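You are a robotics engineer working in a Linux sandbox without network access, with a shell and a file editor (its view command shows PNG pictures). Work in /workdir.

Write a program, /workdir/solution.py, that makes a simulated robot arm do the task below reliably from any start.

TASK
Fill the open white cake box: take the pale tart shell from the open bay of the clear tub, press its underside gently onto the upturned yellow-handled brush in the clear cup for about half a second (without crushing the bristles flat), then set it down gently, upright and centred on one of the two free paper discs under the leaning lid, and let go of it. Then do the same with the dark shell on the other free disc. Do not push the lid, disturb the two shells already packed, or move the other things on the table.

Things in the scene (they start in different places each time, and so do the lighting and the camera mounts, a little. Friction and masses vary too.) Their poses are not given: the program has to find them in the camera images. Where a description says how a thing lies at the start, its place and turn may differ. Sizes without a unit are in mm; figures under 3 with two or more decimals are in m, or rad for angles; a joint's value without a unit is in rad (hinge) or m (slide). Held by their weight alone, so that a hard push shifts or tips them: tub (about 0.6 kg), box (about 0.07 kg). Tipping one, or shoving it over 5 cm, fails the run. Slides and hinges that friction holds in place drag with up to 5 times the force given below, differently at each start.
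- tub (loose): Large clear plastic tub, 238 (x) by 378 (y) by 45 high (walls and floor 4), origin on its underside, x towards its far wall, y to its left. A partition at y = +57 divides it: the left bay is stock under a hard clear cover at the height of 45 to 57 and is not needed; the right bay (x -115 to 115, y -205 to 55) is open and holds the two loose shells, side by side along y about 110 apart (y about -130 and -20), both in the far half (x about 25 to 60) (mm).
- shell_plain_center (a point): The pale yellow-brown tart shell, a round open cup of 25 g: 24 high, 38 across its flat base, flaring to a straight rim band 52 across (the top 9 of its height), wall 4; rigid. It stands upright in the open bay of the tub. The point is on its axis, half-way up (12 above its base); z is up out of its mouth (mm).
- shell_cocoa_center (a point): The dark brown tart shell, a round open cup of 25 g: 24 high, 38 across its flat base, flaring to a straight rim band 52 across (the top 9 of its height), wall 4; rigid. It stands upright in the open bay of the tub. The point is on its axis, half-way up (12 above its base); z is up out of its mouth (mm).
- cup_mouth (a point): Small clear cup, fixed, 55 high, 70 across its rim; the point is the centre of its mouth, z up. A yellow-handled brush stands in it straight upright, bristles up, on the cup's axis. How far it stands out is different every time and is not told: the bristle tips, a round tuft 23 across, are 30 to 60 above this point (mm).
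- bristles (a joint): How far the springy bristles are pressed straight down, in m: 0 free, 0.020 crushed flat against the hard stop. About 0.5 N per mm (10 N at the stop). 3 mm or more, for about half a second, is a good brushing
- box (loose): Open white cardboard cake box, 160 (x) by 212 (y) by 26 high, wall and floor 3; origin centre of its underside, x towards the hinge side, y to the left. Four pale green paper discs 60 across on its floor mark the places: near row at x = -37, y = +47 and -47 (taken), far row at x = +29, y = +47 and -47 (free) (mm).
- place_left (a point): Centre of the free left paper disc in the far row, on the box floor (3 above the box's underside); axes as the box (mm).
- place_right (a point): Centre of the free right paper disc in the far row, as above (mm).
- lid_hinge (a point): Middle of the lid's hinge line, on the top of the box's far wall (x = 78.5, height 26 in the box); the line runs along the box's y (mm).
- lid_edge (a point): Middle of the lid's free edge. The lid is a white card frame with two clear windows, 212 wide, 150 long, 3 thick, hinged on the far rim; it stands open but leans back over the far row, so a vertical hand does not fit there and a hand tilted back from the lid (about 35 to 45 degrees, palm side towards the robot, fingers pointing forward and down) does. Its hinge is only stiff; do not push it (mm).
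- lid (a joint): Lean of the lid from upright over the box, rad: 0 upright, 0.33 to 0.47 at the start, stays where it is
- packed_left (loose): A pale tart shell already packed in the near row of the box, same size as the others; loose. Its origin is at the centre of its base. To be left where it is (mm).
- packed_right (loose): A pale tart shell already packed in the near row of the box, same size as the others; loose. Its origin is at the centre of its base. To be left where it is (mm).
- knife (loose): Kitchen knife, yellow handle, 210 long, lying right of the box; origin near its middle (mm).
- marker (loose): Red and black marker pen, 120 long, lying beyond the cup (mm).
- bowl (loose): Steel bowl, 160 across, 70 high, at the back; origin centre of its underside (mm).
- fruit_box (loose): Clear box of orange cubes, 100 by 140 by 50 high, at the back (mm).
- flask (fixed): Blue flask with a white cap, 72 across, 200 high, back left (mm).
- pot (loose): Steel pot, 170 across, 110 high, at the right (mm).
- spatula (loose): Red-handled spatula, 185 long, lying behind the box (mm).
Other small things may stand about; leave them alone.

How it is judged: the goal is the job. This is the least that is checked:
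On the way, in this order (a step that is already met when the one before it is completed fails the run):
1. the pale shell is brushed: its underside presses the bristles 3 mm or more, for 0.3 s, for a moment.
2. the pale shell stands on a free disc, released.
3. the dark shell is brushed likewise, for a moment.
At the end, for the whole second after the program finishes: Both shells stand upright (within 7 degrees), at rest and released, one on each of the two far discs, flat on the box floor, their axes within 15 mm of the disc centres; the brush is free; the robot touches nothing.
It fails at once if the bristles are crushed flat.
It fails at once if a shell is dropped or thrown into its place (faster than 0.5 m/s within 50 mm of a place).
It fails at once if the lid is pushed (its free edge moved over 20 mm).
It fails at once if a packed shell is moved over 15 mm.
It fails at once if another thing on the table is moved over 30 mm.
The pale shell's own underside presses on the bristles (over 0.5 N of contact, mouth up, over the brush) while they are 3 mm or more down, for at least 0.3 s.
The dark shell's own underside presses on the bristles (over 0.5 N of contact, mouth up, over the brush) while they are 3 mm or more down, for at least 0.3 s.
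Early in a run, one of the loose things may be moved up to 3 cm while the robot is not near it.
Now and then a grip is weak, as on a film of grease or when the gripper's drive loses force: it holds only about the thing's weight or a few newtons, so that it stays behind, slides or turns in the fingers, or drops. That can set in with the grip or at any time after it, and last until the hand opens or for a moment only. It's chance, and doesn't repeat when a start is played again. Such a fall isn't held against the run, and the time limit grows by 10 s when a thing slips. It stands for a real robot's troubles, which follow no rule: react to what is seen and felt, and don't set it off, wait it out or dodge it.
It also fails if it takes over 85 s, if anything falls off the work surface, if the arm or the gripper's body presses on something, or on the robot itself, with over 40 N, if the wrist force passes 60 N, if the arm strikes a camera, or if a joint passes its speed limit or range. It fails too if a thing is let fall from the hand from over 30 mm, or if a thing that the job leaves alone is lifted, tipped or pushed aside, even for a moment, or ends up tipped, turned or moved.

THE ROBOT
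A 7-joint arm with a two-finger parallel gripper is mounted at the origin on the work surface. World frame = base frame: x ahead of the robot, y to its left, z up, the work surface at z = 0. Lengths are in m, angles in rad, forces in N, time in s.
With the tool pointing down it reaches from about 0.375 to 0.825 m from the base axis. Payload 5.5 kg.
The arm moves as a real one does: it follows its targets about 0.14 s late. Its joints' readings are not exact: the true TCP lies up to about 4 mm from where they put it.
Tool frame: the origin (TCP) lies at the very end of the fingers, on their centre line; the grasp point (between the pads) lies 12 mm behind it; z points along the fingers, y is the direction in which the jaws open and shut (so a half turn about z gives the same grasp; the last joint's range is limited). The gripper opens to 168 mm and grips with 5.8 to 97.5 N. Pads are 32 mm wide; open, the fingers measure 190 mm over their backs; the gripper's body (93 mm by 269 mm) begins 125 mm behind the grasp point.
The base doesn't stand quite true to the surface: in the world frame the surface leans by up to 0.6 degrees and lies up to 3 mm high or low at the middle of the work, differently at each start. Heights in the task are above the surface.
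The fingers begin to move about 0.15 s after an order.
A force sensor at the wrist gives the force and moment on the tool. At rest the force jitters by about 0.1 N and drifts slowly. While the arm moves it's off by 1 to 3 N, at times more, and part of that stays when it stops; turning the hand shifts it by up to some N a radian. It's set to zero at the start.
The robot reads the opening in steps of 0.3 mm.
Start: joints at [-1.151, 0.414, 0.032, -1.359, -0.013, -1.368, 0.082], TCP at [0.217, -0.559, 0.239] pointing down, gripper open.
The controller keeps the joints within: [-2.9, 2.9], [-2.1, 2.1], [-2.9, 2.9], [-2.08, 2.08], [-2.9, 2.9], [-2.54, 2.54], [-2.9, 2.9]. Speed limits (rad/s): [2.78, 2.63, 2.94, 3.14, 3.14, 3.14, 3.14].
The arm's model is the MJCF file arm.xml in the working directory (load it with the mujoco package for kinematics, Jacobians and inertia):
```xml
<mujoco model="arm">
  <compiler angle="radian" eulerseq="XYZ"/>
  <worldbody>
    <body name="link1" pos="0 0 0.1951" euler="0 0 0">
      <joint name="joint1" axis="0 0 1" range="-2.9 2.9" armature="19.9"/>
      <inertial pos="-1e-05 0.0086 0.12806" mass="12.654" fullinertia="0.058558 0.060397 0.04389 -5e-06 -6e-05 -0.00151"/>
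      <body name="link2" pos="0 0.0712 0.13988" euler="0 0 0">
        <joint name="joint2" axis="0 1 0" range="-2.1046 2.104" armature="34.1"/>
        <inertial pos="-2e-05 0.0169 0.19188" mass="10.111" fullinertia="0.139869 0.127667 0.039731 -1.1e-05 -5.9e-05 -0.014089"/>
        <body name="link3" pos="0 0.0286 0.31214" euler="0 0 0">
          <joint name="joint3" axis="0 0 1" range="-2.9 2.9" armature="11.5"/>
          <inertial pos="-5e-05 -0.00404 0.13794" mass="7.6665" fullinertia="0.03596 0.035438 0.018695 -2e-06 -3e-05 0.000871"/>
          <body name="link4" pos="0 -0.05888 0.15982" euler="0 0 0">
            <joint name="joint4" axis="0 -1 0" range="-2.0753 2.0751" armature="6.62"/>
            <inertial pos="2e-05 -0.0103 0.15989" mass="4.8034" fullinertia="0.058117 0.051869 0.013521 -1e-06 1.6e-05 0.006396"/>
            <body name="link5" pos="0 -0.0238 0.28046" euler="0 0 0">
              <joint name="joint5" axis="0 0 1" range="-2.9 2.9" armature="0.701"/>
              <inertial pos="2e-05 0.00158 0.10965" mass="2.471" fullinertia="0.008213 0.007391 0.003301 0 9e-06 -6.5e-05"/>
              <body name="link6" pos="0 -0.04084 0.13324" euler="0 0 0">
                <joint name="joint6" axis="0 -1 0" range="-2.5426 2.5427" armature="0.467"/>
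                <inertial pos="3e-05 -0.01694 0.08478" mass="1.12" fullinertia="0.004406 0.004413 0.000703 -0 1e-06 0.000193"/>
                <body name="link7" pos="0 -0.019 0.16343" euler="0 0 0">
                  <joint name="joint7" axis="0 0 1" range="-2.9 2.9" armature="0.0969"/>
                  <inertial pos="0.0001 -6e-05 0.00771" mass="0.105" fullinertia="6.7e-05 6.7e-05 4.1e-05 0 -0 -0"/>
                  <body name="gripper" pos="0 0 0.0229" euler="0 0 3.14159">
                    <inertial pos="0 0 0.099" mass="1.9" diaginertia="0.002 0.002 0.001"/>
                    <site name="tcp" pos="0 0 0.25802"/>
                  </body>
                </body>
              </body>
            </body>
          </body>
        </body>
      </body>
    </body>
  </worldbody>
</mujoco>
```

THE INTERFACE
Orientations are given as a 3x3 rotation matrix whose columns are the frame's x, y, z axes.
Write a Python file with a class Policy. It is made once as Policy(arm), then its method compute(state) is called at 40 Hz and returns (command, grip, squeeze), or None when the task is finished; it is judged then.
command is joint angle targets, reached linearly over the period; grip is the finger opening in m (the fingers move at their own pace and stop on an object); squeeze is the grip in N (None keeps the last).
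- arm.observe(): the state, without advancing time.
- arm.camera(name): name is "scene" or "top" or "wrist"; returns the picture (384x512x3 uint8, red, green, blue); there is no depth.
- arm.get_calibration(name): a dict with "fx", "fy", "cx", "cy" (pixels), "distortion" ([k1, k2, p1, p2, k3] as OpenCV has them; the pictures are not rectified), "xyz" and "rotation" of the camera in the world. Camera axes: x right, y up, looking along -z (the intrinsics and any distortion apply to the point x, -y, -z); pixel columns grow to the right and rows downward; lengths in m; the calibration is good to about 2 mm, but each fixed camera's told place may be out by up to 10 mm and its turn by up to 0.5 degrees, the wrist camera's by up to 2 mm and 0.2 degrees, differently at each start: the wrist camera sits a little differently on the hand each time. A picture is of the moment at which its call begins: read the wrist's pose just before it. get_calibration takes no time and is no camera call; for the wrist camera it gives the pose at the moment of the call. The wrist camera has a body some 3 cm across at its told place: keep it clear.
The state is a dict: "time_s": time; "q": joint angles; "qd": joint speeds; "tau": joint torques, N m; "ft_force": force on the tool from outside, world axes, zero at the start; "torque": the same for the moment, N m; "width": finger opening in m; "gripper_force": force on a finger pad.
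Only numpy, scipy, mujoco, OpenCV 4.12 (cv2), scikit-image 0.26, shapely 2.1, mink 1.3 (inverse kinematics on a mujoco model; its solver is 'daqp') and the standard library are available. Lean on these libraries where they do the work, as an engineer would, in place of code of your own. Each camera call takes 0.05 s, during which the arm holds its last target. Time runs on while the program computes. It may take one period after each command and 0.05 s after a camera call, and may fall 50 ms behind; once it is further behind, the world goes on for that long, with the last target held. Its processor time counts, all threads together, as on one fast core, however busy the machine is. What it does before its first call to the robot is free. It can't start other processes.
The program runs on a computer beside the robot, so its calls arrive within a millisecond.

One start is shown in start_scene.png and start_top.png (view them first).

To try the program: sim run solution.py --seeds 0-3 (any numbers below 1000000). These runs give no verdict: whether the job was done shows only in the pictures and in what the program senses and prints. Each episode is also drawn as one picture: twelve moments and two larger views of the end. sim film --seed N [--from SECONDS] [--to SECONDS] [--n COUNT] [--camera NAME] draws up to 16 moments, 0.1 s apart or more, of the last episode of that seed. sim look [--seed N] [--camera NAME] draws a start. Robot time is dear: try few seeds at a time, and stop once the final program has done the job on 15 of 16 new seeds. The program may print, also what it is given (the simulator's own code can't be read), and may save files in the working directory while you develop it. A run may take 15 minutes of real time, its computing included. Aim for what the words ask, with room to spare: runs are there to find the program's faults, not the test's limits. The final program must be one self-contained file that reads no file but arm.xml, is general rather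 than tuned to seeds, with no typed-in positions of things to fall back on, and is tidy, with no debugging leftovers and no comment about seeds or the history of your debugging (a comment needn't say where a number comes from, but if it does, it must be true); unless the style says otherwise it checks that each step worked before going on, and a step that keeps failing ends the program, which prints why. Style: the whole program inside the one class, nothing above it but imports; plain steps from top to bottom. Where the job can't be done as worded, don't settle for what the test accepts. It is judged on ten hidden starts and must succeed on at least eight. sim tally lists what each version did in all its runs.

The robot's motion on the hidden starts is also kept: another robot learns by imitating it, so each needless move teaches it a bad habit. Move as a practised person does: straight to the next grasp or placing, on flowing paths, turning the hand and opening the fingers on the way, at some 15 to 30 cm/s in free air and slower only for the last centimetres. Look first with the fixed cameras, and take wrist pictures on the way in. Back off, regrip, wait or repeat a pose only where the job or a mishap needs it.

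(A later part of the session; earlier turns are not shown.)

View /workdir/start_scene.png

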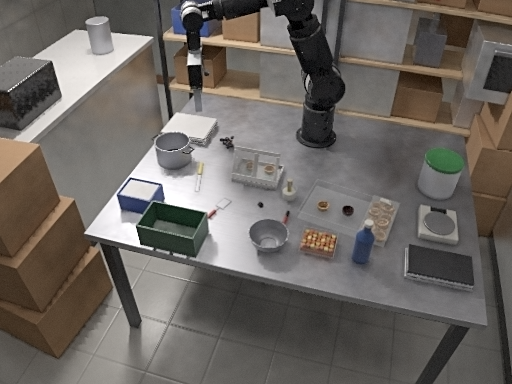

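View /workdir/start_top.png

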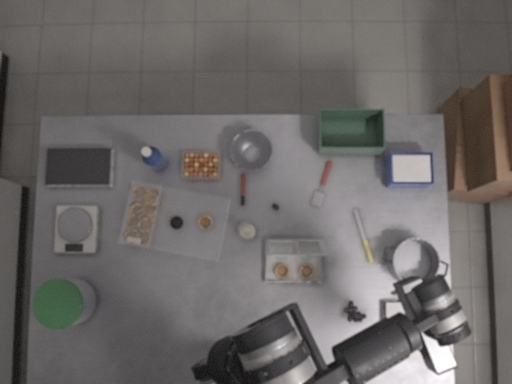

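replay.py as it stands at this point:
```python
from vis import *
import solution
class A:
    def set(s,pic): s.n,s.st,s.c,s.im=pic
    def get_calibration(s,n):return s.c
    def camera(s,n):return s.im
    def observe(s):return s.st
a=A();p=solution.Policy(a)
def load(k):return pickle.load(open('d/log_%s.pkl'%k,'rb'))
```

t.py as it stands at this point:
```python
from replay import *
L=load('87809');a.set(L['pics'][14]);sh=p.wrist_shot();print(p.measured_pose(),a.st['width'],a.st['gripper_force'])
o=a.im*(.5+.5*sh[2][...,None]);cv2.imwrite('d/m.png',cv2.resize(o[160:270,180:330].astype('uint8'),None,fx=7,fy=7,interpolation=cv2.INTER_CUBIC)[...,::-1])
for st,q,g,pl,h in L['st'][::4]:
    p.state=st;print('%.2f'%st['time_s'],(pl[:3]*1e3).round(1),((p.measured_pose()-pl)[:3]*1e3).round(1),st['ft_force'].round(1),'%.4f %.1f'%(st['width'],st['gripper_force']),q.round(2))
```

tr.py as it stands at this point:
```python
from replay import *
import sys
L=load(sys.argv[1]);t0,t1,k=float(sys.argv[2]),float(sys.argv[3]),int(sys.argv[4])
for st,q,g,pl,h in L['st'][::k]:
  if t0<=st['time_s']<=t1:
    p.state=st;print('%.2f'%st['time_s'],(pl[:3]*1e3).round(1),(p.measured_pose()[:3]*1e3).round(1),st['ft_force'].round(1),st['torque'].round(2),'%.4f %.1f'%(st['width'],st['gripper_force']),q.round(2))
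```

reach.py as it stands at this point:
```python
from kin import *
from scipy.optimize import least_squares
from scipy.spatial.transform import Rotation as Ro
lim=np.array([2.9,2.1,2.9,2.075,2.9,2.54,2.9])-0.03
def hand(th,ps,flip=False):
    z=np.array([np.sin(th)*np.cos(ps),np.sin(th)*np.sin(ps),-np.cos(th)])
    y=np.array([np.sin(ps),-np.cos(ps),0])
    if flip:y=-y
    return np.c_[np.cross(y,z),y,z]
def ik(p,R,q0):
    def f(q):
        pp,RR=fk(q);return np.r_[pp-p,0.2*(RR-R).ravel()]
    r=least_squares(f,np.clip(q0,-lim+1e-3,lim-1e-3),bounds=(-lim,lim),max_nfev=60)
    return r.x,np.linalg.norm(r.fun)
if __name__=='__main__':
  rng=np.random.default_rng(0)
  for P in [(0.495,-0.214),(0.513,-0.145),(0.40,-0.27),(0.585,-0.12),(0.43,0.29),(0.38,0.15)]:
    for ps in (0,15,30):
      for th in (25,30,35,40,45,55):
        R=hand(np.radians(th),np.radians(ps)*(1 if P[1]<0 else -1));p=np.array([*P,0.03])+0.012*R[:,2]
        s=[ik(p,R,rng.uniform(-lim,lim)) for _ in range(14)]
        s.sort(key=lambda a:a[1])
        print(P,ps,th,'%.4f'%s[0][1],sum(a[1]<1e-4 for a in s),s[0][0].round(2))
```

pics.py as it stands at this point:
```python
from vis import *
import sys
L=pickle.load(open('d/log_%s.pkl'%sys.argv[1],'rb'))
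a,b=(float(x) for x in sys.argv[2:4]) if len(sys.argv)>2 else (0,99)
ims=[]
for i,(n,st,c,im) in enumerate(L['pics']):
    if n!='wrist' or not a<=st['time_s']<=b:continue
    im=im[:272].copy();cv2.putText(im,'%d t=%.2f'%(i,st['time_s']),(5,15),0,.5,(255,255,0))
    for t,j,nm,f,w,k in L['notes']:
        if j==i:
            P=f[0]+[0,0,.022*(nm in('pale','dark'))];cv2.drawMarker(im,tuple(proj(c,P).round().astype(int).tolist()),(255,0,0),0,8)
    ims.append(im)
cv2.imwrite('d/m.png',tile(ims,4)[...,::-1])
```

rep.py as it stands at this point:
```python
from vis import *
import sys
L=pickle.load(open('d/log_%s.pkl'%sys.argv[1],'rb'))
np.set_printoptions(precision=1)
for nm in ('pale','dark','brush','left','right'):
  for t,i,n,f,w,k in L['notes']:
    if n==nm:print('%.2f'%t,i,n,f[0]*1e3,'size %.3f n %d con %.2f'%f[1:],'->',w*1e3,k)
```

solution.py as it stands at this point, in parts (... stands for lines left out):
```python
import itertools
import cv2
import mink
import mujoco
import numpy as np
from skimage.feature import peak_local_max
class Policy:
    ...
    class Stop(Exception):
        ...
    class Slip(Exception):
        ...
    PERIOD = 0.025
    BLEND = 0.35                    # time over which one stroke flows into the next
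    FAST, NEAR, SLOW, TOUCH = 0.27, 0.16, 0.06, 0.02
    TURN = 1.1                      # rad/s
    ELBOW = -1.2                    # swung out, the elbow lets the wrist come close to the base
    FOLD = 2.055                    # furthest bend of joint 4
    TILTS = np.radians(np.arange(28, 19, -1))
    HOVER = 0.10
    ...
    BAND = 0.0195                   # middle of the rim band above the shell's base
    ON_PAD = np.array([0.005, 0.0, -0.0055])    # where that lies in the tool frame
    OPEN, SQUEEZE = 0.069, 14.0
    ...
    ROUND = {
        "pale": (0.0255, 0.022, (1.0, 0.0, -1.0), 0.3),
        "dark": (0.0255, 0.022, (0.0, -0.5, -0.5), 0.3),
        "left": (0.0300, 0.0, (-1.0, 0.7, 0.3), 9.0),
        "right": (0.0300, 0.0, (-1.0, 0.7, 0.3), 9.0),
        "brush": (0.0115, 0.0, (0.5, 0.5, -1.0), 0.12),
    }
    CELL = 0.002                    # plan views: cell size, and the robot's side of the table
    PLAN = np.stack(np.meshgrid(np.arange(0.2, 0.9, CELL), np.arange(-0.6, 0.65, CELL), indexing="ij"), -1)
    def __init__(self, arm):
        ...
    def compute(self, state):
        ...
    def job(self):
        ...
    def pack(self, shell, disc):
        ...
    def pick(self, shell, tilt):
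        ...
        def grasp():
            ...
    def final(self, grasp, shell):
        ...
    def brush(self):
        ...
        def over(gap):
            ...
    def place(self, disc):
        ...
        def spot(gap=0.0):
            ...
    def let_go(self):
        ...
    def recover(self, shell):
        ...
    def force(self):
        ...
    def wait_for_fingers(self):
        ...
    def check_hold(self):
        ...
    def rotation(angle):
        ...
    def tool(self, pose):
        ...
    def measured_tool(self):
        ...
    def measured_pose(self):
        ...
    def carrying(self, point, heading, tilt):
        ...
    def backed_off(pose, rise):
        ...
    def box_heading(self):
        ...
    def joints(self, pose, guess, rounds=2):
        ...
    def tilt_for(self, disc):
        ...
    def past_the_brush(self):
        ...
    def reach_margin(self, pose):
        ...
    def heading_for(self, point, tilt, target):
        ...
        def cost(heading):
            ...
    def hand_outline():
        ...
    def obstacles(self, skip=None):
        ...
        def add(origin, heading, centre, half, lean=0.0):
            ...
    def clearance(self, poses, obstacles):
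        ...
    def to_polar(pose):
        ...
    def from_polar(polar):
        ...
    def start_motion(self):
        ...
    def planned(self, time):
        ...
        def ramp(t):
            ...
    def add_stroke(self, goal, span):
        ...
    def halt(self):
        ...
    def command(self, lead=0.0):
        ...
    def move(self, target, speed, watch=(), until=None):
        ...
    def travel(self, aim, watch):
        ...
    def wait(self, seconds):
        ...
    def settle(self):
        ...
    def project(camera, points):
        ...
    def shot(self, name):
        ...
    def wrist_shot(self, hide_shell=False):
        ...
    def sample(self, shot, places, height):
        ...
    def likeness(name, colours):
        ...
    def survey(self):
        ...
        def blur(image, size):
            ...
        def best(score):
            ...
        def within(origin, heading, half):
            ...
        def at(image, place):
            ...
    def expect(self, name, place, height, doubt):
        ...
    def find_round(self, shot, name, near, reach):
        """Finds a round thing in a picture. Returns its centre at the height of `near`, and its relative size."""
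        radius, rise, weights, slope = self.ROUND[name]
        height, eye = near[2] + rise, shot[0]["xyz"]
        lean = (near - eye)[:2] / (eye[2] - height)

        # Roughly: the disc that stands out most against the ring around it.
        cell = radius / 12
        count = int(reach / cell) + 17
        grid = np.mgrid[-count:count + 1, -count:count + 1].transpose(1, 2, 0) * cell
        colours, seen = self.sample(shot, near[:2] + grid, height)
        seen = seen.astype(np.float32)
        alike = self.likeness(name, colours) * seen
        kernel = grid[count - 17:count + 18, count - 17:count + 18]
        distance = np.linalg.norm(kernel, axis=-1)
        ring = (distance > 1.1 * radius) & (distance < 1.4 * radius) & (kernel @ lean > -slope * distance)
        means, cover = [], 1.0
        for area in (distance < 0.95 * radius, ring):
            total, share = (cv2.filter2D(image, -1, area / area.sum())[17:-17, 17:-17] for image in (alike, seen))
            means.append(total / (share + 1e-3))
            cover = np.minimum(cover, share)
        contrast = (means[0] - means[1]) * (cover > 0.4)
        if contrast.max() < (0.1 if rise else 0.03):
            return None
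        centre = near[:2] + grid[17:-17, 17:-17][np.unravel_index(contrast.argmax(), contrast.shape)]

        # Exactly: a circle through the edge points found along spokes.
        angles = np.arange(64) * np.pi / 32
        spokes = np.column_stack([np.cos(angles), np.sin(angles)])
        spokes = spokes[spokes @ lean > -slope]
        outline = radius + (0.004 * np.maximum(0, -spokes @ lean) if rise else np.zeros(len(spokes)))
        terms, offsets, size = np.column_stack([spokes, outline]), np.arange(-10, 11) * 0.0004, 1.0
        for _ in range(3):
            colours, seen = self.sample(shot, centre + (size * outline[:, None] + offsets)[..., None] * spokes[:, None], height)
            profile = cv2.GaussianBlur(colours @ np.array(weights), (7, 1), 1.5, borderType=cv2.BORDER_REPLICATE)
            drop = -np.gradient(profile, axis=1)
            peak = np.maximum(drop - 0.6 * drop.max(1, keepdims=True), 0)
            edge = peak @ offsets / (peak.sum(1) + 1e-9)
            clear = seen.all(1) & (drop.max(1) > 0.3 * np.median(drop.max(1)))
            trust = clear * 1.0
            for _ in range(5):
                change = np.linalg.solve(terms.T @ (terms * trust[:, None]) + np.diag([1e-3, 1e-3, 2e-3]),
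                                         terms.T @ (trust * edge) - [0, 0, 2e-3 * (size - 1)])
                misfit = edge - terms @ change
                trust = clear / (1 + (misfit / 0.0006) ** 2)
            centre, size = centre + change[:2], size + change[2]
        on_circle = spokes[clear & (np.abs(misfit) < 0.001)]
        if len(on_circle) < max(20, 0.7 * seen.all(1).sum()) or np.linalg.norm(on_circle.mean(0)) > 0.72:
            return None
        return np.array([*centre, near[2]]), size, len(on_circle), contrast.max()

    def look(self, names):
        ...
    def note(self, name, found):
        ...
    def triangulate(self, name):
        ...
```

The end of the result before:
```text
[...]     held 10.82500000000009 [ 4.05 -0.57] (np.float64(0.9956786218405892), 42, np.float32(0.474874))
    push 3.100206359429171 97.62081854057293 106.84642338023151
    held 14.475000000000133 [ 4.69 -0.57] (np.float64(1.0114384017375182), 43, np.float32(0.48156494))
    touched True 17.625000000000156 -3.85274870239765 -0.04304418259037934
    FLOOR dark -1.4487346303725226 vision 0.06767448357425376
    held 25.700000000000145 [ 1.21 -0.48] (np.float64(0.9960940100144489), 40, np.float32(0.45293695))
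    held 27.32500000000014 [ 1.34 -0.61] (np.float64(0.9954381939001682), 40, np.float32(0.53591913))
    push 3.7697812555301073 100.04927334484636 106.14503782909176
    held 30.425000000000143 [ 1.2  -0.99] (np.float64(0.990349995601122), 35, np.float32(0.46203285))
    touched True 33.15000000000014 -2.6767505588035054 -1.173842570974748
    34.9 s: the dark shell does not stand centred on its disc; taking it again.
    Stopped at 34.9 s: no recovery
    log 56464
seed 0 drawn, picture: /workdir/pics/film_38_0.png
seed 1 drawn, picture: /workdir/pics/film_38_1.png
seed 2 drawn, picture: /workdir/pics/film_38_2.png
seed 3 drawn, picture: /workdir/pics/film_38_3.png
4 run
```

```bash
cd /workdir; cat > t.py <<'E'
from replay import *
from scipy.optimize import least_squares
np.set_printoptions(precision=1)
for k in ('87809','57192','02019','56464'):
    L=load(k);T=np.array([s[0]['time_s'] for s in L['st']]);QD=np.array([s[0]['qd'] for s in L['st']]);i=np.abs(QD).max(1).argmax();print(k,'max qd',T[i],QD[i])
    for nm in('pale','dark'):
        fl,tf=L['floor_'+nm];V=[]
        for t,i,n,f,w,kk in L['notes']:
            if n==nm and t<tf:
                a.set(L['pics'][i]);sh=p.wrist_shot();r=p.find_round(sh,nm,np.array([*f[0][:2],fl]),.02)
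                if r is None:continue
                q,qd=a.st['q'],a.st['qd'];p0,R0=fk(q);p1,R1=fk(q+qd*.001);X=r[0]+[0,0,.022]
                v=(p1+R1@R0.T@(X-p0)-X)/.001;e=a.c['xyz'];lean=(X-e)[:2]/(e-X)[2];V.append((t,r[0][:2],v[:2]+lean*v[2],lean,(e-X)[2]*(1-.994/r[1]),(e-X)[2]))
        for t,x,v,l,dz,D in V:print('  ',nm,'%.1f'%t,'err',(x-V[-1][1])*1e3,'v',(v*100),'lean*10',l*10,'size dz %.1f D %.0f'%(dz*1e3,D*1e3))
E
python t.py
```

View /workdir/pics/film_38_3.png

```text
87809 max qd 3.1333 [ 0.2  0.7 -0.4  0.1  1.5 -0.2 -1.9]
   pale 2.6 err [-3.   4.8] v [-22.   27.6] lean*10 [0.2 7.3] size dz 0.7 D 432
   pale 3.0 err [-2.1  3.2] v [-17.8  19.9] lean*10 [0.2 6. ] size dz 1.0 D 401
   pale 3.3 err [-1.   1.3] v [-13.9  23.4] lean*10 [0.5 4.5] size dz 0.7 D 366
   pale 3.7 err [-0.2  0.5] v [-4.9 11.1] lean*10 [1.  3.1] size dz 1.6 D 334
   pale 4.0 err [-0.1  0.2] v [1.1 2.7] lean*10 [0.9 2.5] size dz 1.4 D 296
   pale 4.3 err [0. 0.] v [-0.5  1. ] lean*10 [0.8 2.2] size dz 0.8 D 259
   dark 2.3 err [-3.8  3.7] v [-23.7  34.3] lean*10 [1.8 6.8] size dz -1.7 D 440
   dark 2.6 err [-3.   2.9] v [-13.6  37. ] lean*10 [2.4 5. ] size dz -1.2 D 433
   dark 3.0 err [-2.2  1.2] v [-12.   30.2] lean*10 [2.6 3.6] size dz -2.4 D 401
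   dark 3.3 err [-1.7  0.1] v [-8. 33.] lean*10 [3.1 1.9] size dz -2.7 D 366
   dark 21.0 err [-2.6  0.7] v [-18.   21.5] lean*10 [1.8 7.9] size dz -4.3 D 398
   dark 21.3 err [-1.6  0.1] v [-12.7  23.1] lean*10 [0.8 6.4] size dz -3.7 D 373
   dark 21.7 err [-0.4 -0.2] v [-7.1 24.4] lean*10 [-0.   4.4] size dz 0.7 D 344
   dark 22.0 err [ 0.1 -0.1] v [-0.8  4.6] lean*10 [-0.3  2.8] size dz 0.6 D 303
   dark 22.3 err [0. 0.] v [-0.4  1.6] lean*10 [-0.3  2.5] size dz 0.7 D 261
57192 max qd 2.7833 [-0.1  1.  -0.4  0.2  1.6 -0.3 -2.5]
   pale 2.3 err [-1.2  4.6] v [-24.7  35.2] lean*10 [1.2 7. ] size dz 2.2 D 441
   pale 2.6 err [-0.8  3.2] v [-18.8  29.9] lean*10 [1.6 5.4] size dz 4.0 D 429
   pale 3.0 err [-0.7  1.6] v [-9.6 20.5] lean*10 [1.3 4.6] size dz 4.1 D 388
   pale 3.3 err [-0.3  0.6] v [-4.3 17.2] lean*10 [0.8 3.5] size dz 2.9 D 348
   pale 3.7 err [-0.   0.2] v [1.6 6. ] lean*10 [0.5 2.8] size dz 1.5 D 303
   pale 4.0 err [0. 0.] v [-0.5  1.1] lean*10 [0.5 2.4] size dz 0.7 D 262
   dark 2.3 err [-1.3  3.1] v [-25.8  26.4] lean*10 [-0.9  7.2] size dz -5.0 D 440
   dark 2.6 err [-1.3  2.2] v [-18.3  19.3] lean*10 [-0.6  5.7] size dz -3.2 D 429
   dark 3.0 err [-1.2  0.9] v [-8.1 10.1] lean*10 [-1.1  4.9] size dz 0.0 D 388
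   dark 20.1 err [-1.2 -0. ] v [-32.   14.9] lean*10 [-2.5  8.4] size dz -1.5 D 330
   dark 20.5 err [-0.8  0.5] v [-29.1  17.6] lean*10 [-1.8  6.1] size dz -2.3 D 333
   dark 20.8 err [0.  0.2] v [-22.   17.4] lean*10 [-0.9  4. ] size dz 0.1 D 330
   dark 21.1 err [ 0.1 -0. ] v [-2.4  2.9] lean*10 [-0.4  2.8] size dz 1.6 D 300
   dark 21.5 err [0. 0.] v [0.2 1. ] lean*10 [-0.4  2.5] size dz 0.5 D 258
02019 max qd 2.725 [-0.4  0.8 -0.3  0.3  1.8 -0.4 -2.8]
   pale 1.9 err [-1.8  4.9] v [-8.6 32.2] lean*10 [3.6 6.7] size dz 0.5 D 444
   pale 2.2 err [-1.2  4.6] v [-3.8 29.8] lean*10 [3.8 4.9] size dz -1.6 D 439
   pale 2.6 err [-1.1  3.1] v [-7.9 20.4] lean*10 [3.6 4.2] size dz 0.1 D 416
   pale 2.9 err [-1.   1.6] v [-3.5 20.3] lean*10 [3.  3.8] size dz 0.6 D 387
   pale 3.2 err [-0.4  0.8] v [ 0.2 19.5] lean*10 [2.4 3.1] size dz 1.3 D 357
   pale 3.6 err [ 0.1 -0.1] v [1.9 3.4] lean*10 [1.7 2.5] size dz 1.8 D 321
   pale 4.0 err [0. 0.] v [0.9 2.5] lean*10 [1.4 2.2] size dz 0.8 D 276
   dark 2.2 err [0.  4.4] v [-8.4 32.5] lean*10 [4.5 6.8] size dz -8.6 D 438
   dark 2.6 err [0.1 3.1] v [-17.7  22. ] lean*10 [4.3 6.3] size dz -6.3 D 415
   dark 2.9 err [0.7 1.3] v [-13.2  22.5] lean*10 [3.9 6. ] size dz -6.5 D 386
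   dark 19.3 err [0.1 0.7] v [ 3.3 20.4] lean*10 [4.1 7.2] size dz -4.5 D 401
   dark 19.6 err [0.4 0.9] v [ 0.4 23.6] lean*10 [3.5 5.6] size dz -7.0 D 378
   dark 19.9 err [0.2 0.8] v [ 0.1 27.3] lean*10 [3.1 3.5] size dz -2.7 D 355
   dark 20.3 err [0.5 0.4] v [ 2.5 14.5] lean*10 [3.  1.1] size dz -0.8 D 329
   dark 20.6 err [ 0.2 -0.1] v [ 3.3 -0.9] lean*10 [2.8 0.7] size dz -1.0 D 290
   dark 20.9 err [0. 0.] v [0.9 1.4] lean*10 [2.5 0.7] size dz -0.8 D 252
56464 max qd 3.05 [ 0.3  0.8 -0.5  0.1  1.2 -0.6 -1.8]
   pale 2.2 err [-1.7  5.1] v [-25.7  25.7] lean*10 [0.5 8.9] size dz 4.7 D 439
   pale 2.6 err [-1.3  3.5] v [-21.7  24.2] lean*10 [0.3 7.5] size dz 5.5 D 415
   pale 2.9 err [-0.9  2.1] v [-18.5  25.8] lean*10 [0.2 6. ] size dz 4.5 D 386
   pale 3.2 err [-0.3  0.7] v [-15.5  27.2] lean*10 [0.5 4.2] size dz 3.6 D 356
   pale 3.6 err [0.  0.2] v [2.1 6.7] lean*10 [0.7 3. ] size dz 2.7 D 317
   pale 4.0 err [0. 0.] v [-0.   1.5] lean*10 [0.6 2.5] size dz 2.0 D 272
   dark 2.2 err [-1.5  3.5] v [-16.3  24.7] lean*10 [0.2 6.7] size dz -0.5 D 440
   dark 2.6 err [-0.9  1.8] v [-11.5  23.8] lean*10 [-0.   5.1] size dz -1.5 D 416
   dark 2.9 err [-0.6  0.7] v [-8.5 25.5] lean*10 [-0.1  3.5] size dz 0.1 D 386
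   dark 21.1 err [-0.9  0.3] v [-19.2  26.8] lean*10 [0.1 7. ] size dz -1.6 D 333
   dark 21.4 err [-0.2 -0.2] v [-16.7  25. ] lean*10 [0.4 4.4] size dz -1.2 D 335
   dark 21.7 err [-0.  -0.1] v [-1.2  3.3] lean*10 [0.7 2.9] size dz 1.3 D 317
   dark 22.1 err [0. 0.] v [-0.3  2.2] lean*10 [0.6 2.6] size dz 0.8 D 269
```

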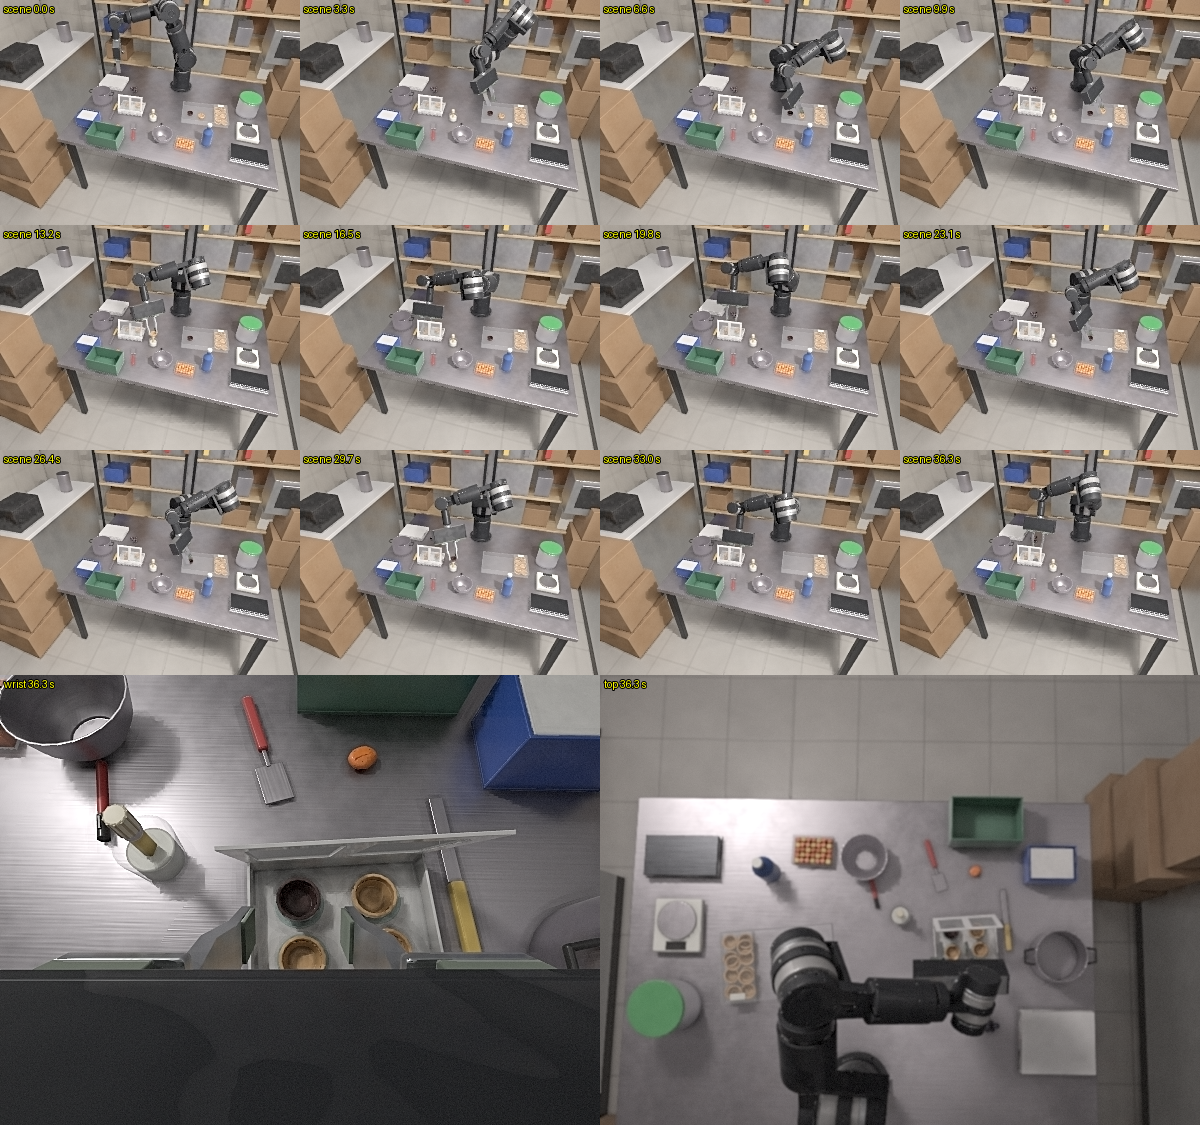

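```bash
cd /workdir; python tr.py 02019 1.5 3.6 3 | cut -c1-48,100-; sed -i 's/np.diag(\[1e-3, 1e-3, 2e-3\])/np.diag([1e-3, 1e-3, 1e-5])/; s/2e-3 \* (size - 1)/1e-5 * (size - 1)/' solution.py; cat > t.py <<'E'
from replay import *
np.set_printoptions(precision=1)
GT={'87809':(101.2,2.4,2.6),'57192':(100.8,1.2,1.5),'02019':(106.6,-1.5,.3),'56464':(105.5,-3.8,-2.7)}
for k in GT:
    L=load(k);print(k)
    for nm,z in zip(('brush','right','left'),GT[k]):
        z/=1e3;V=[]
        for t,i,n,f,w,kk in L['notes']:
            if n==nm:
                a.set(L['pics'][i]);sh=p.wrist_shot(hide_shell=t>5 and not 18<t<23);r=p.find_round(sh,nm,np.array([*f[0][:2],z]),.02)
                if r is None:continue
                e=a.c['xyz'];X=r[0];V.append((t,X[:2],(X-e)[:2]/(e-X)[2],(e-X)[2]*(1-1/r[1]),(e-X)[2],r[2]))
        for t,x,l,dz,D,n in V:print('  ',nm,'%.1f'%t,'xy',x*1e3,'lean %.2f'%np.linalg.norm(l),'size dz %.1f D %.0f'%(dz*1e3,D*1e3),n)
E
python t.py
```

```text
1.55 [ 414.3 -286.7  211.1] [ 400.7 -329.5  213..01  0.17 -0.52 -1.8   0.08 -0.98  0.05]
1.68 [ 422.7 -253.   209.7] [ 413.5 -293.9  211..14  0.14 -0.59 -1.85  0.06 -0.94  0.07]
1.75 [ 426.5 -232.8  208.8] [ 418.6 -274.   210.[ 0.23  0.11 -0.62 -1.87  0.05 -0.92  0.1 ]
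1.82 [ 429.4 -212.8  207.9] [ 423.7 -254.6  210.[ 0.33  0.09 -0.66 -1.9   0.02 -0.89  0.13]
1.90 [ 431.4 -192.8  207.1] [ 427.2 -234.3  209..47  0.06 -0.71 -1.95 -0.02 -0.86  0.18]
2.02 [ 432.7 -162.8  205.7] [ 431.1 -200.2  207..6   0.02 -0.75 -1.98 -0.07 -0.84  0.24]
2.10 [ 434.3 -150.2  204.2] [ 432.5 -181.8  207.[ 0.67  0.   -0.78 -2.   -0.09 -0.83  0.26]
2.17 [ 438.4 -141.1  201.1] [ 433.6 -164.1  206..71  0.   -0.8  -2.01 -0.08 -0.8   0.22]
2.25 [ 451.4 -128.2  192.3] [ 436.  -148.   204..71  0.05 -0.84 -2.    0.04 -0.76  0.01]
2.38 [ 460.6 -119.2  185.9] [ 445.5 -130.3  200.[ 0.7   0.1  -0.87 -1.99  0.15 -0.74 -0.17]
2.45 [ 469.6 -109.8  179.6] [ 451.2 -120.5  194..68  0.15 -0.89 -1.97  0.28 -0.73 -0.37]
2.52 [ 478.5 -100.   173.2] [ 458.4 -111.1  186..65  0.21 -0.92 -1.95  0.42 -0.74 -0.58]
2.65 [492.8 -83.  162.6] [474.3 -96.  175.9] [ 1.32 -0.96 -1.91  0.65 -0.79 -0.92]
2.73 [501.1 -72.3 156.4] [482.8 -90.4 169.8] [-0  0.38 -0.99 -1.89  0.78 -0.84 -1.11]
2.80 [509.1 -61.4 150.2] [490.8 -79.1 163.5] [-1  0.45 -1.01 -1.86  0.89 -0.9  -1.28]
2.88 [516.9 -50.1 144. ] [499.1 -69.3 157.4] [-0  0.54 -1.05 -1.83  1.01 -0.99 -1.49]
3.00 [529.2 -30.8 134. ] [512.8 -52.  146.8] [0..63 -1.08 -1.79  1.12 -1.09 -1.66]
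3.08 [536.1 -18.9 128.1] [519.7 -42.1 140.5] [-1  0.7  -1.11 -1.76  1.19 -1.17 -1.77]
3.15 [542.7  -6.9 122.5] [527.5 -29.5 135.2] [-0  0.77 -1.13 -1.73  1.25 -1.25 -1.87]
3.23 [548.9   5.1 117. ] [534.9 -18.1 129.4] [-0  0.86 -1.17 -1.69  1.31 -1.35 -1.99]
3.35 [557.5  21.9 106.1] [546.6   1.4 119.5] [1..92 -1.19 -1.66  1.37 -1.42 -2.06]
3.42 [561.4  28.8  97.4] [551.9  10.3 112.5] [-0  0.96 -1.2  -1.65  1.4  -1.44 -2.09]
3.50 [564.8  33.8  87.3] [557.2  19.3 105. ] [0..99 -1.2  -1.65  1.42 -1.45 -2.1 ]
3.58 [568.   38.5  76.7] [561.4  25.9  95.7] [0..02 -1.2  -1.66  1.46 -1.44 -2.11]
87809
   brush 2.0 xy [473.5  12.8] lean 0.57 size dz -5.2 D 370 36
   brush 2.3 xy [473.6  12.5] lean 0.33 size dz 2.7 D 367 39
   brush 2.6 xy [474.4  12.8] lean 0.19 size dz -2.5 D 360 46
   brush 20.7 xy [473.5   9.7] lean 0.60 size dz -4.6 D 351 37
   brush 21.0 xy [474.7   9.3] lean 0.41 size dz -1.6 D 325 38
   brush 21.3 xy [476.2  10.1] lean 0.19 size dz -0.6 D 300 30
   right 1.0 xy [ 500.6 -297.2] lean 0.59 size dz -3.3 D 474 58
   right 1.3 xy [ 499.9 -298.4] lean 0.33 size dz -3.2 D 473 60
   right 1.7 xy [ 500.1 -299.5] lean 0.13 size dz -3.0 D 471 53
   right 2.0 xy [ 500.1 -300.4] lean 0.24 size dz -6.4 D 469 49
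   right 14.4 xy [ 499.9 -302.6] lean 0.41 size dz -6.8 D 448 55
   right 14.7 xy [ 498.7 -302.2] lean 0.35 size dz -3.5 D 433 34
   left 1.3 xy [ 495.6 -204. ] lean 0.49 size dz -2.2 D 473 64
   left 1.7 xy [ 495.7 -205.2] lean 0.24 size dz -1.6 D 471 53
   left 2.0 xy [ 495.4 -206.4] lean 0.10 size dz -4.3 D 469 55
   left 2.3 xy [ 496.1 -207.3] lean 0.26 size dz -2.8 D 466 45
   left 2.6 xy [ 496.5 -207.7] lean 0.44 size dz -5.9 D 459 41
   left 15.0 xy [ 494.1 -208.2] lean 0.35 size dz -3.3 D 376 32
   left 20.0 xy [ 493.8 -208.3] lean 0.37 size dz -1.4 D 360 44
   left 20.3 xy [ 494.6 -208.7] lean 0.27 size dz -1.7 D 411 62
57192
   brush 2.0 xy [583.6 -12.1] lean 0.65 size dz -6.4 D 368 36
   brush 2.3 xy [583.5 -12.4] lean 0.52 size dz 2.1 D 365 36
   brush 2.6 xy [583.4 -12.7] lean 0.51 size dz -0.1 D 354 36
   brush 3.0 xy [583.3 -13.6] lean 0.51 size dz 3.0 D 313 37
   brush 19.8 xy [582.8 -16. ] lean 0.63 size dz -4.7 D 254 36
   brush 20.1 xy [582.6 -15.5] lean 0.52 size dz -0.2 D 255 37
   right 1.0 xy [ 628.9 -287.1] lean 0.80 size dz -3.7 D 473 61
   right 1.3 xy [ 628.  -287.8] lean 0.56 size dz -3.3 D 472 58
   right 1.7 xy [ 627.6 -288.6] lean 0.42 size dz -1.2 D 470 57
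   right 2.0 xy [ 627.7 -289.4] lean 0.45 size dz -3.7 D 468 55
   right 2.3 xy [ 627.8 -290.1] lean 0.59 size dz -3.3 D 465 57
   right 2.6 xy [ 627.9 -291.1] lean 0.74 size dz -2.7 D 453 57
   right 13.9 xy [ 625.7 -291.9] lean 0.45 size dz -4.4 D 368 60
   left 1.3 xy [ 615.7 -194.5] lean 0.66 size dz -1.0 D 472 56
   left 1.7 xy [ 615.4 -195.4] lean 0.46 size dz -1.4 D 470 57
   left 2.0 xy [ 615.1 -196. ] lean 0.38 size dz -0.2 D 468 56
   left 2.3 xy [ 615.4 -196.8] lean 0.46 size dz -3.9 D 464 57
   left 2.6 xy [ 615.6 -197.7] lean 0.58 size dz -2.0 D 453 59
   left 13.5 xy [ 613.9 -198.8] lean 0.37 size dz -3.0 D 374 36
   left 13.9 xy [ 613.4 -198.6] lean 0.35 size dz -2.3 D 368 33
   left 14.2 xy [ 613.7 -198.4] lean 0.35 size dz -6.2 D 360 35
   left 14.5 xy [ 613.4 -198.7] lean 0.41 size dz -3.0 D 330 45
   left 19.1 xy [ 613.5 -198.6] lean 0.39 size dz -4.3 D 351 41
   left 19.5 xy [ 613.6 -198.8] lean 0.30 size dz -2.8 D 352 59
   left 19.8 xy [ 613.5 -199. ] lean 0.37 size dz -1.1 D 353 28
   left 29.5 xy [ 613.7 -198.9] lean 0.43 size dz -1.7 D 370 38
   left 29.9 xy [ 613.7 -198.5] lean 0.35 size dz -3.8 D 362 34
02019
   brush 2.2 xy [ 464.6 -110.9] lean 0.16 size dz 0.5 D 357 27
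   brush 2.6 xy [ 465.3 -112.1] lean 0.08 size dz -4.5 D 333 64
   brush 18.6 xy [ 463.7 -114.8] lean 0.59 size dz -4.7 D 302 36
   right 0.9 xy [ 448.2 -344.8] lean 0.47 size dz -8.8 D 477 56
   right 1.2 xy [ 447.4 -345.3] lean 0.23 size dz -10.5 D 475 45
   right 1.9 xy [ 447. -346.] lean 0.26 size dz -14.8 D 470 45
   right 2.2 xy [ 447.9 -346.5] lean 0.44 size dz -13.7 D 465 61
   right 2.6 xy [ 446.4 -348. ] lean 0.54 size dz -6.0 D 442 27
   left 1.2 xy [ 459.6 -252.4] lean 0.42 size dz -8.4 D 474 31
   left 2.2 xy [ 460.3 -253.2] lean 0.25 size dz -9.7 D 463 46
   left 13.6 xy [ 458.3 -257.1] lean 0.34 size dz -8.4 D 361 28
   left 18.3 xy [ 458.2 -255.7] lean 0.37 size dz -5.7 D 356 36
   left 18.6 xy [ 458.9 -255.3] lean 0.21 size dz -7.9 D 408 62
   left 29.3 xy [ 458.6 -257.3] lean 0.35 size dz -5.9 D 361 36
56464
   brush 1.6 xy [ 561.  -133.8] lean 0.66 size dz 8.0 D 364 36
   brush 1.9 xy [ 561.3 -133.8] lean 0.49 size dz -5.7 D 361 37
   brush 2.2 xy [ 561.8 -133.9] lean 0.45 size dz -6.4 D 355 37
   brush 2.6 xy [ 561.9 -134.5] lean 0.50 size dz -2.0 D 331 37
   brush 20.7 xy [ 560.2 -136.2] lean 0.67 size dz -4.2 D 246 36
   brush 21.1 xy [ 560.8 -135.8] lean 0.65 size dz -0.8 D 248 36
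   right 0.6 xy [ 511.5 -394.1] lean 0.71 size dz -4.4 D 477 60
   right 0.9 xy [ 510.9 -395.1] lean 0.48 size dz -1.6 D 477 52
   right 1.2 xy [ 510.5 -395.8] lean 0.29 size dz -5.4 D 475 58
   right 1.6 xy [ 510.3 -396.9] lean 0.28 size dz -5.3 D 473 60
   right 1.9 xy [ 510.3 -397.4] lean 0.43 size dz -10.1 D 470 60
   right 2.2 xy [ 510.9 -398.1] lean 0.61 size dz -9.4 D 464 61
   left 0.9 xy [ 503.3 -301.2] lean 0.60 size dz -5.8 D 476 58
   left 1.2 xy [ 502.9 -302.2] lean 0.37 size dz -5.3 D 474 61
   left 1.6 xy [ 502.9 -302.6] lean 0.21 size dz -10.3 D 472 59
   left 1.9 xy [ 502.8 -303.4] lean 0.27 size dz -8.3 D 469 59
   left 2.2 xy [ 503.5 -304. ] lean 0.42 size dz -6.5 D 463 59
   left 2.6 xy [ 503.2 -305.1] lean 0.60 size dz -4.4 D 439 30
   left 15.2 xy [ 508.5 -308.1] lean 0.40 size dz -4.3 D 344 43
   left 19.7 xy [ 508.2 -308.3] lean 0.38 size dz -2.8 D 350 48
   left 20.1 xy [ 508.5 -308.5] lean 0.33 size dz -4.2 D 352 57
   left 20.4 xy [ 508.7 -308.8] lean 0.42 size dz -2.8 D 354 45
   left 30.8 xy [ 508.8 -308.6] lean 0.33 size dz -7.8 D 367 30
```

```bash
cd /workdir; cat > t.py <<'E'
from reach import *
def ik6(p,R,q3,q0):
    def f(x):
        pp,RR=fk(np.insert(x,2,q3));return np.r_[pp-p,0.2*(RR-R).ravel()]
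    r=least_squares(f,np.delete(q0,2),method='lm');return np.insert(r.x,2,q3),np.linalg.norm(r.fun)
for P in [(0.444,-0.191,.02,1,23),(0.405,-0.191,.12,1,23),(0.509,-0.149,.02,-11,26),(0.467,-0.14,.12,-11,26),(0.396,-0.282,.02,0,28),(.35,-.282,.12,0,28),(0.6,-0.3,.02,2,28),(.4,.2,.02,90,28)]:
    R=hand(np.radians(P[4]),np.radians(P[3]));p=np.array(P[:3])
    q=np.array([np.arctan2(P[1],P[0])+.5,0.8,-1,-2,1.4,-1,-1.8]);o=[]
    for q3 in (-0.8,-1.0,-1.2,-1.4,-1.6):
        q,e=ik6(p,R,q3,q);fk(q);S=np.array([0,0,.335]);W=p-.444*R[:,2]-S;u=W/np.linalg.norm(W);l=np.cross([0,0,1],u);l/=np.linalg.norm(l);up=np.cross(u,l);E=d.body('link4').xpos-S
        o.append('q4 %.3f sw %.2f q2 %.2f%s|'%(q[3],np.arctan2(E@l,E@up),q[1],'!'*int(e>1e-4)))
    print(P,*o)
E
python t.py; sim film --seed 3 --from 0 --to 15 --n 16 --camera top
```

```text
(0.444, -0.191, 0.02, 1, 23) q4 -2.075 sw 0.49 q2 0.59| q4 -2.049 sw 0.66 q2 0.75| q4 -2.033 sw 0.90 q2 0.96| q4 -2.029 sw 1.19 q2 1.22| q4 -2.036 sw 1.50 q2 1.49|
(0.405, -0.191, 0.12, 1, 23) q4 -2.098 sw 0.22 q2 0.23| q4 -2.059 sw 0.34 q2 0.35| q4 -2.027 sw 0.55 q2 0.55| q4 -2.010 sw 0.85 q2 0.81| q4 -2.008 sw 1.21 q2 1.10|
(0.509, -0.149, 0.02, -11, 26) q4 -2.067 sw 0.50 q2 0.62| q4 -2.042 sw 0.68 q2 0.78| q4 -2.028 sw 0.91 q2 0.99| q4 -2.026 sw 1.20 q2 1.24| q4 -2.034 sw 1.51 q2 1.51|
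(0.467, -0.14, 0.12, -11, 26) q4 -2.156 sw 0.22 q2 0.24| q4 -2.099 sw 0.35 q2 0.37| q4 -2.056 sw 0.56 q2 0.56| q4 -2.036 sw 0.86 q2 0.82| q4 -2.035 sw 1.21 q2 1.12|
(0.396, -0.282, 0.02, 0, 28) q4 -2.066 sw 0.51 q2 0.65| q4 -2.042 sw 0.70 q2 0.81| q4 -2.029 sw 0.94 q2 1.03| q4 -2.026 sw 1.23 q2 1.28| q4 -2.034 sw 1.54 q2 1.54|
(0.35, -0.282, 0.12, 0, 28) q4 -2.060 sw 0.29 q2 0.31| q4 -2.029 sw 0.42 q2 0.44| q4 -2.007 sw 0.64 q2 0.64| q4 -1.996 sw 0.93 q2 0.89| q4 -1.998 sw 1.28 q2 1.18|
(0.6, -0.3, 0.02, 2, 28) q4 -1.663 sw 0.65 q2 0.87| q4 -1.640 sw 0.83 q2 1.01| q4 -1.626 sw 1.04 q2 1.18| q4 -1.624 sw 1.27 q2 1.36| q4 -1.633 sw 1.51 q2 1.55|
(0.4, 0.2, 0.02, 90, 28) q4 -1.924 sw 0.59 q2 0.75| q4 -1.898 sw 0.78 q2 0.92| q4 -1.881 sw 1.02 q2 1.12| q4 -1.875 sw 1.29 q2 1.35| q4 -1.880 sw 1.57 q2 1.58|
picture: /workdir/pics/part_0_3.png
```

View /workdir/pics/part_0_3.png

```bash
cd /workdir; python pics.py 56464 1 3.3; cp d/m.png d/m1.png; python pics.py 56464 10 16; python -c "
import cv2,numpy as np
cv2.imwrite('d/m.png',np.vstack([cv2.imread('d/m1.png'),cv2.imread('d/m.png')]))"; python rep.py 56464 | tail -14
```

View /workdir/d/m.png

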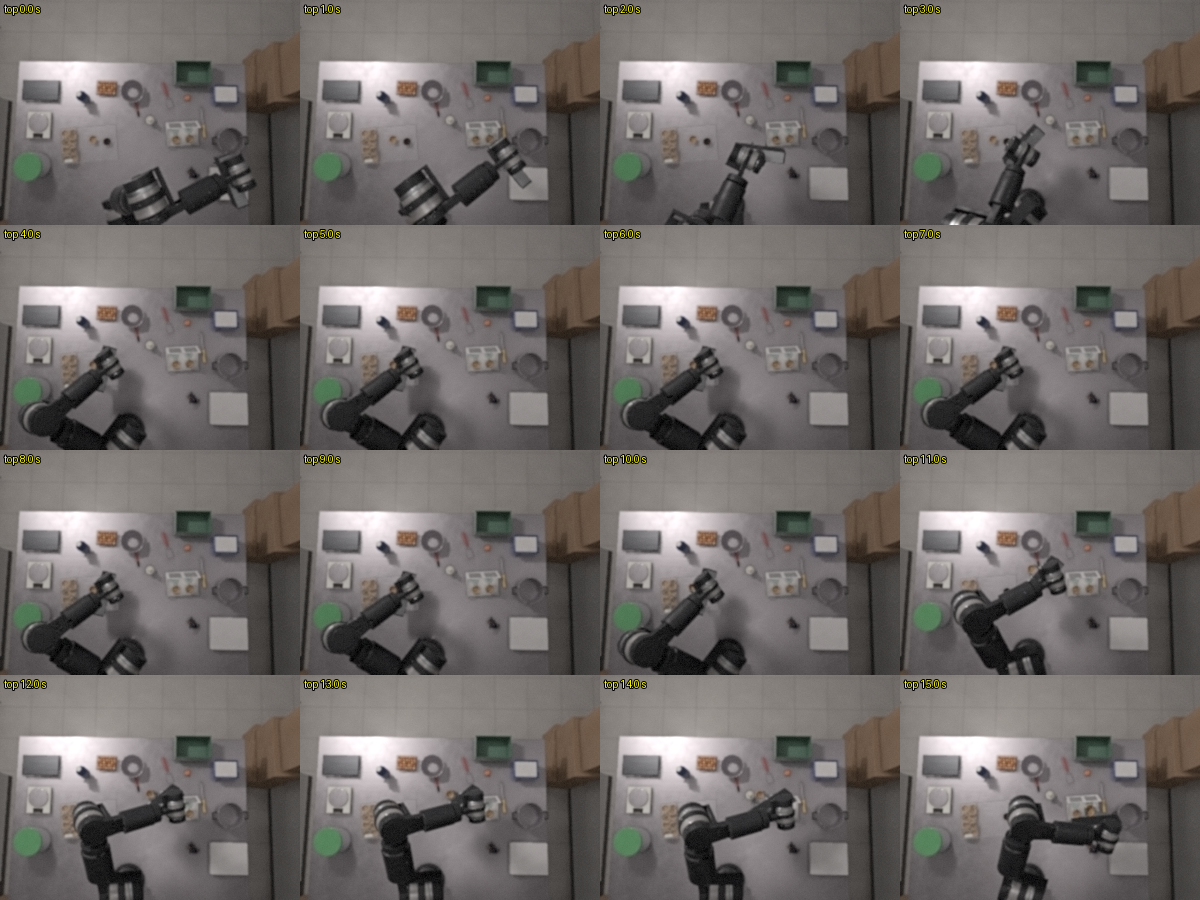

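```text
1.93 6 left [ 502.1 -302.8    0.7] size 0.979 n 58 con 0.08 -> [ 502.1 -302.8    0.8] 4
2.25 7 left [ 502.7 -302.7    0.8] size 0.981 n 59 con 0.08 -> [ 502.4 -302.8    0.7] 5
2.58 8 left [ 502.2 -303.4    0.7] size 0.992 n 30 con 0.08 -> [ 502.1 -302.8    1.4] 6
15.15 26 left [ 507.3 -309.4    1.4] size 0.980 n 44 con 0.08 -> [ 506.9 -309.8    3. ] 1
19.73 28 left [ 506.4 -309.6    3. ] size 0.978 n 48 con 0.08 -> [ 506.8 -309.6    2.4] 2
20.05 29 left [ 506.8 -308.5    2.4] size 0.976 n 57 con 0.09 -> [ 507.7 -308.7   -0.3] 3
20.40 30 left [ 507.8 -308.4   -0.3] size 0.987 n 45 con 0.09 -> [ 507.9 -308.6   -0.8] 4
30.80 46 left [ 507.8 -308.1   -0.8] size 0.988 n 31 con 0.08 -> [ 508.  -308.5   -1.2] 5
0.60 2 right [ 507.8 -397.2    3. ] size 0.980 n 60 con 0.07 -> [ 507.8 -397.2    3. ] 1
0.93 3 right [ 508.1 -396.9    3. ] size 0.985 n 52 con 0.07 -> [ 508.4 -396.7    2.1] 2
1.25 4 right [ 508.8 -396.2    2.1] size 0.980 n 58 con 0.08 -> [ 509.  -396.2    1. ] 3
1.60 5 right [ 509.3 -396.1    1. ] size 0.981 n 60 con 0.08 -> [ 509.2 -396.1    0.7] 4
1.93 6 right [ 509.3 -395.7    0.7] size 0.972 n 60 con 0.08 -> [ 509.4 -396.     0.2] 5
2.25 7 right [ 510.  -395.8    0.2] size 0.975 n 61 con 0.08 -> [ 509.7 -396.    -0. ] 6
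```

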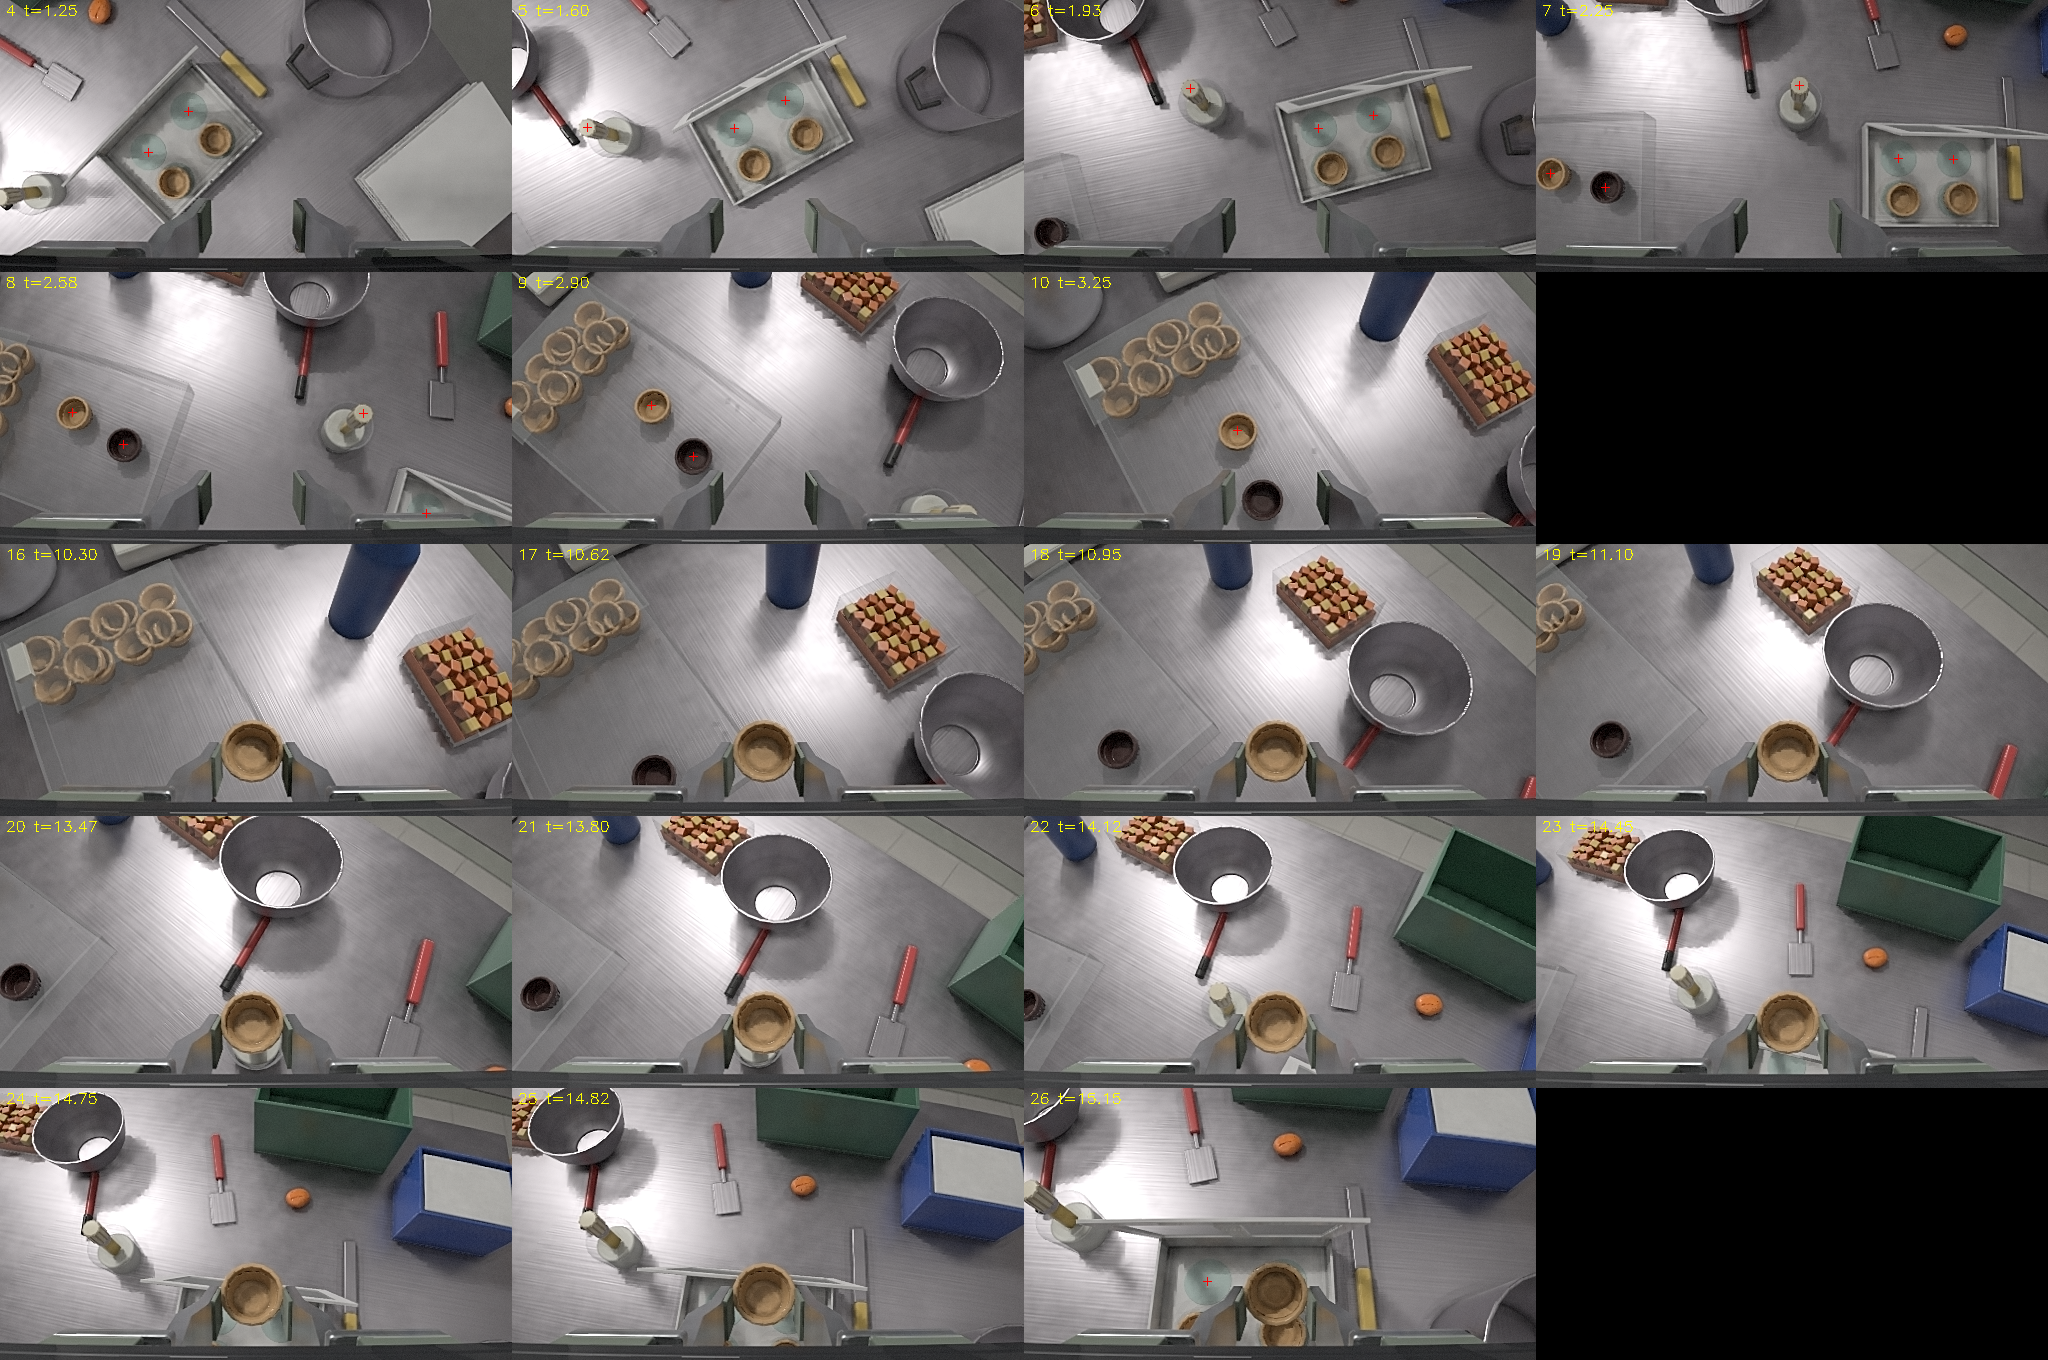

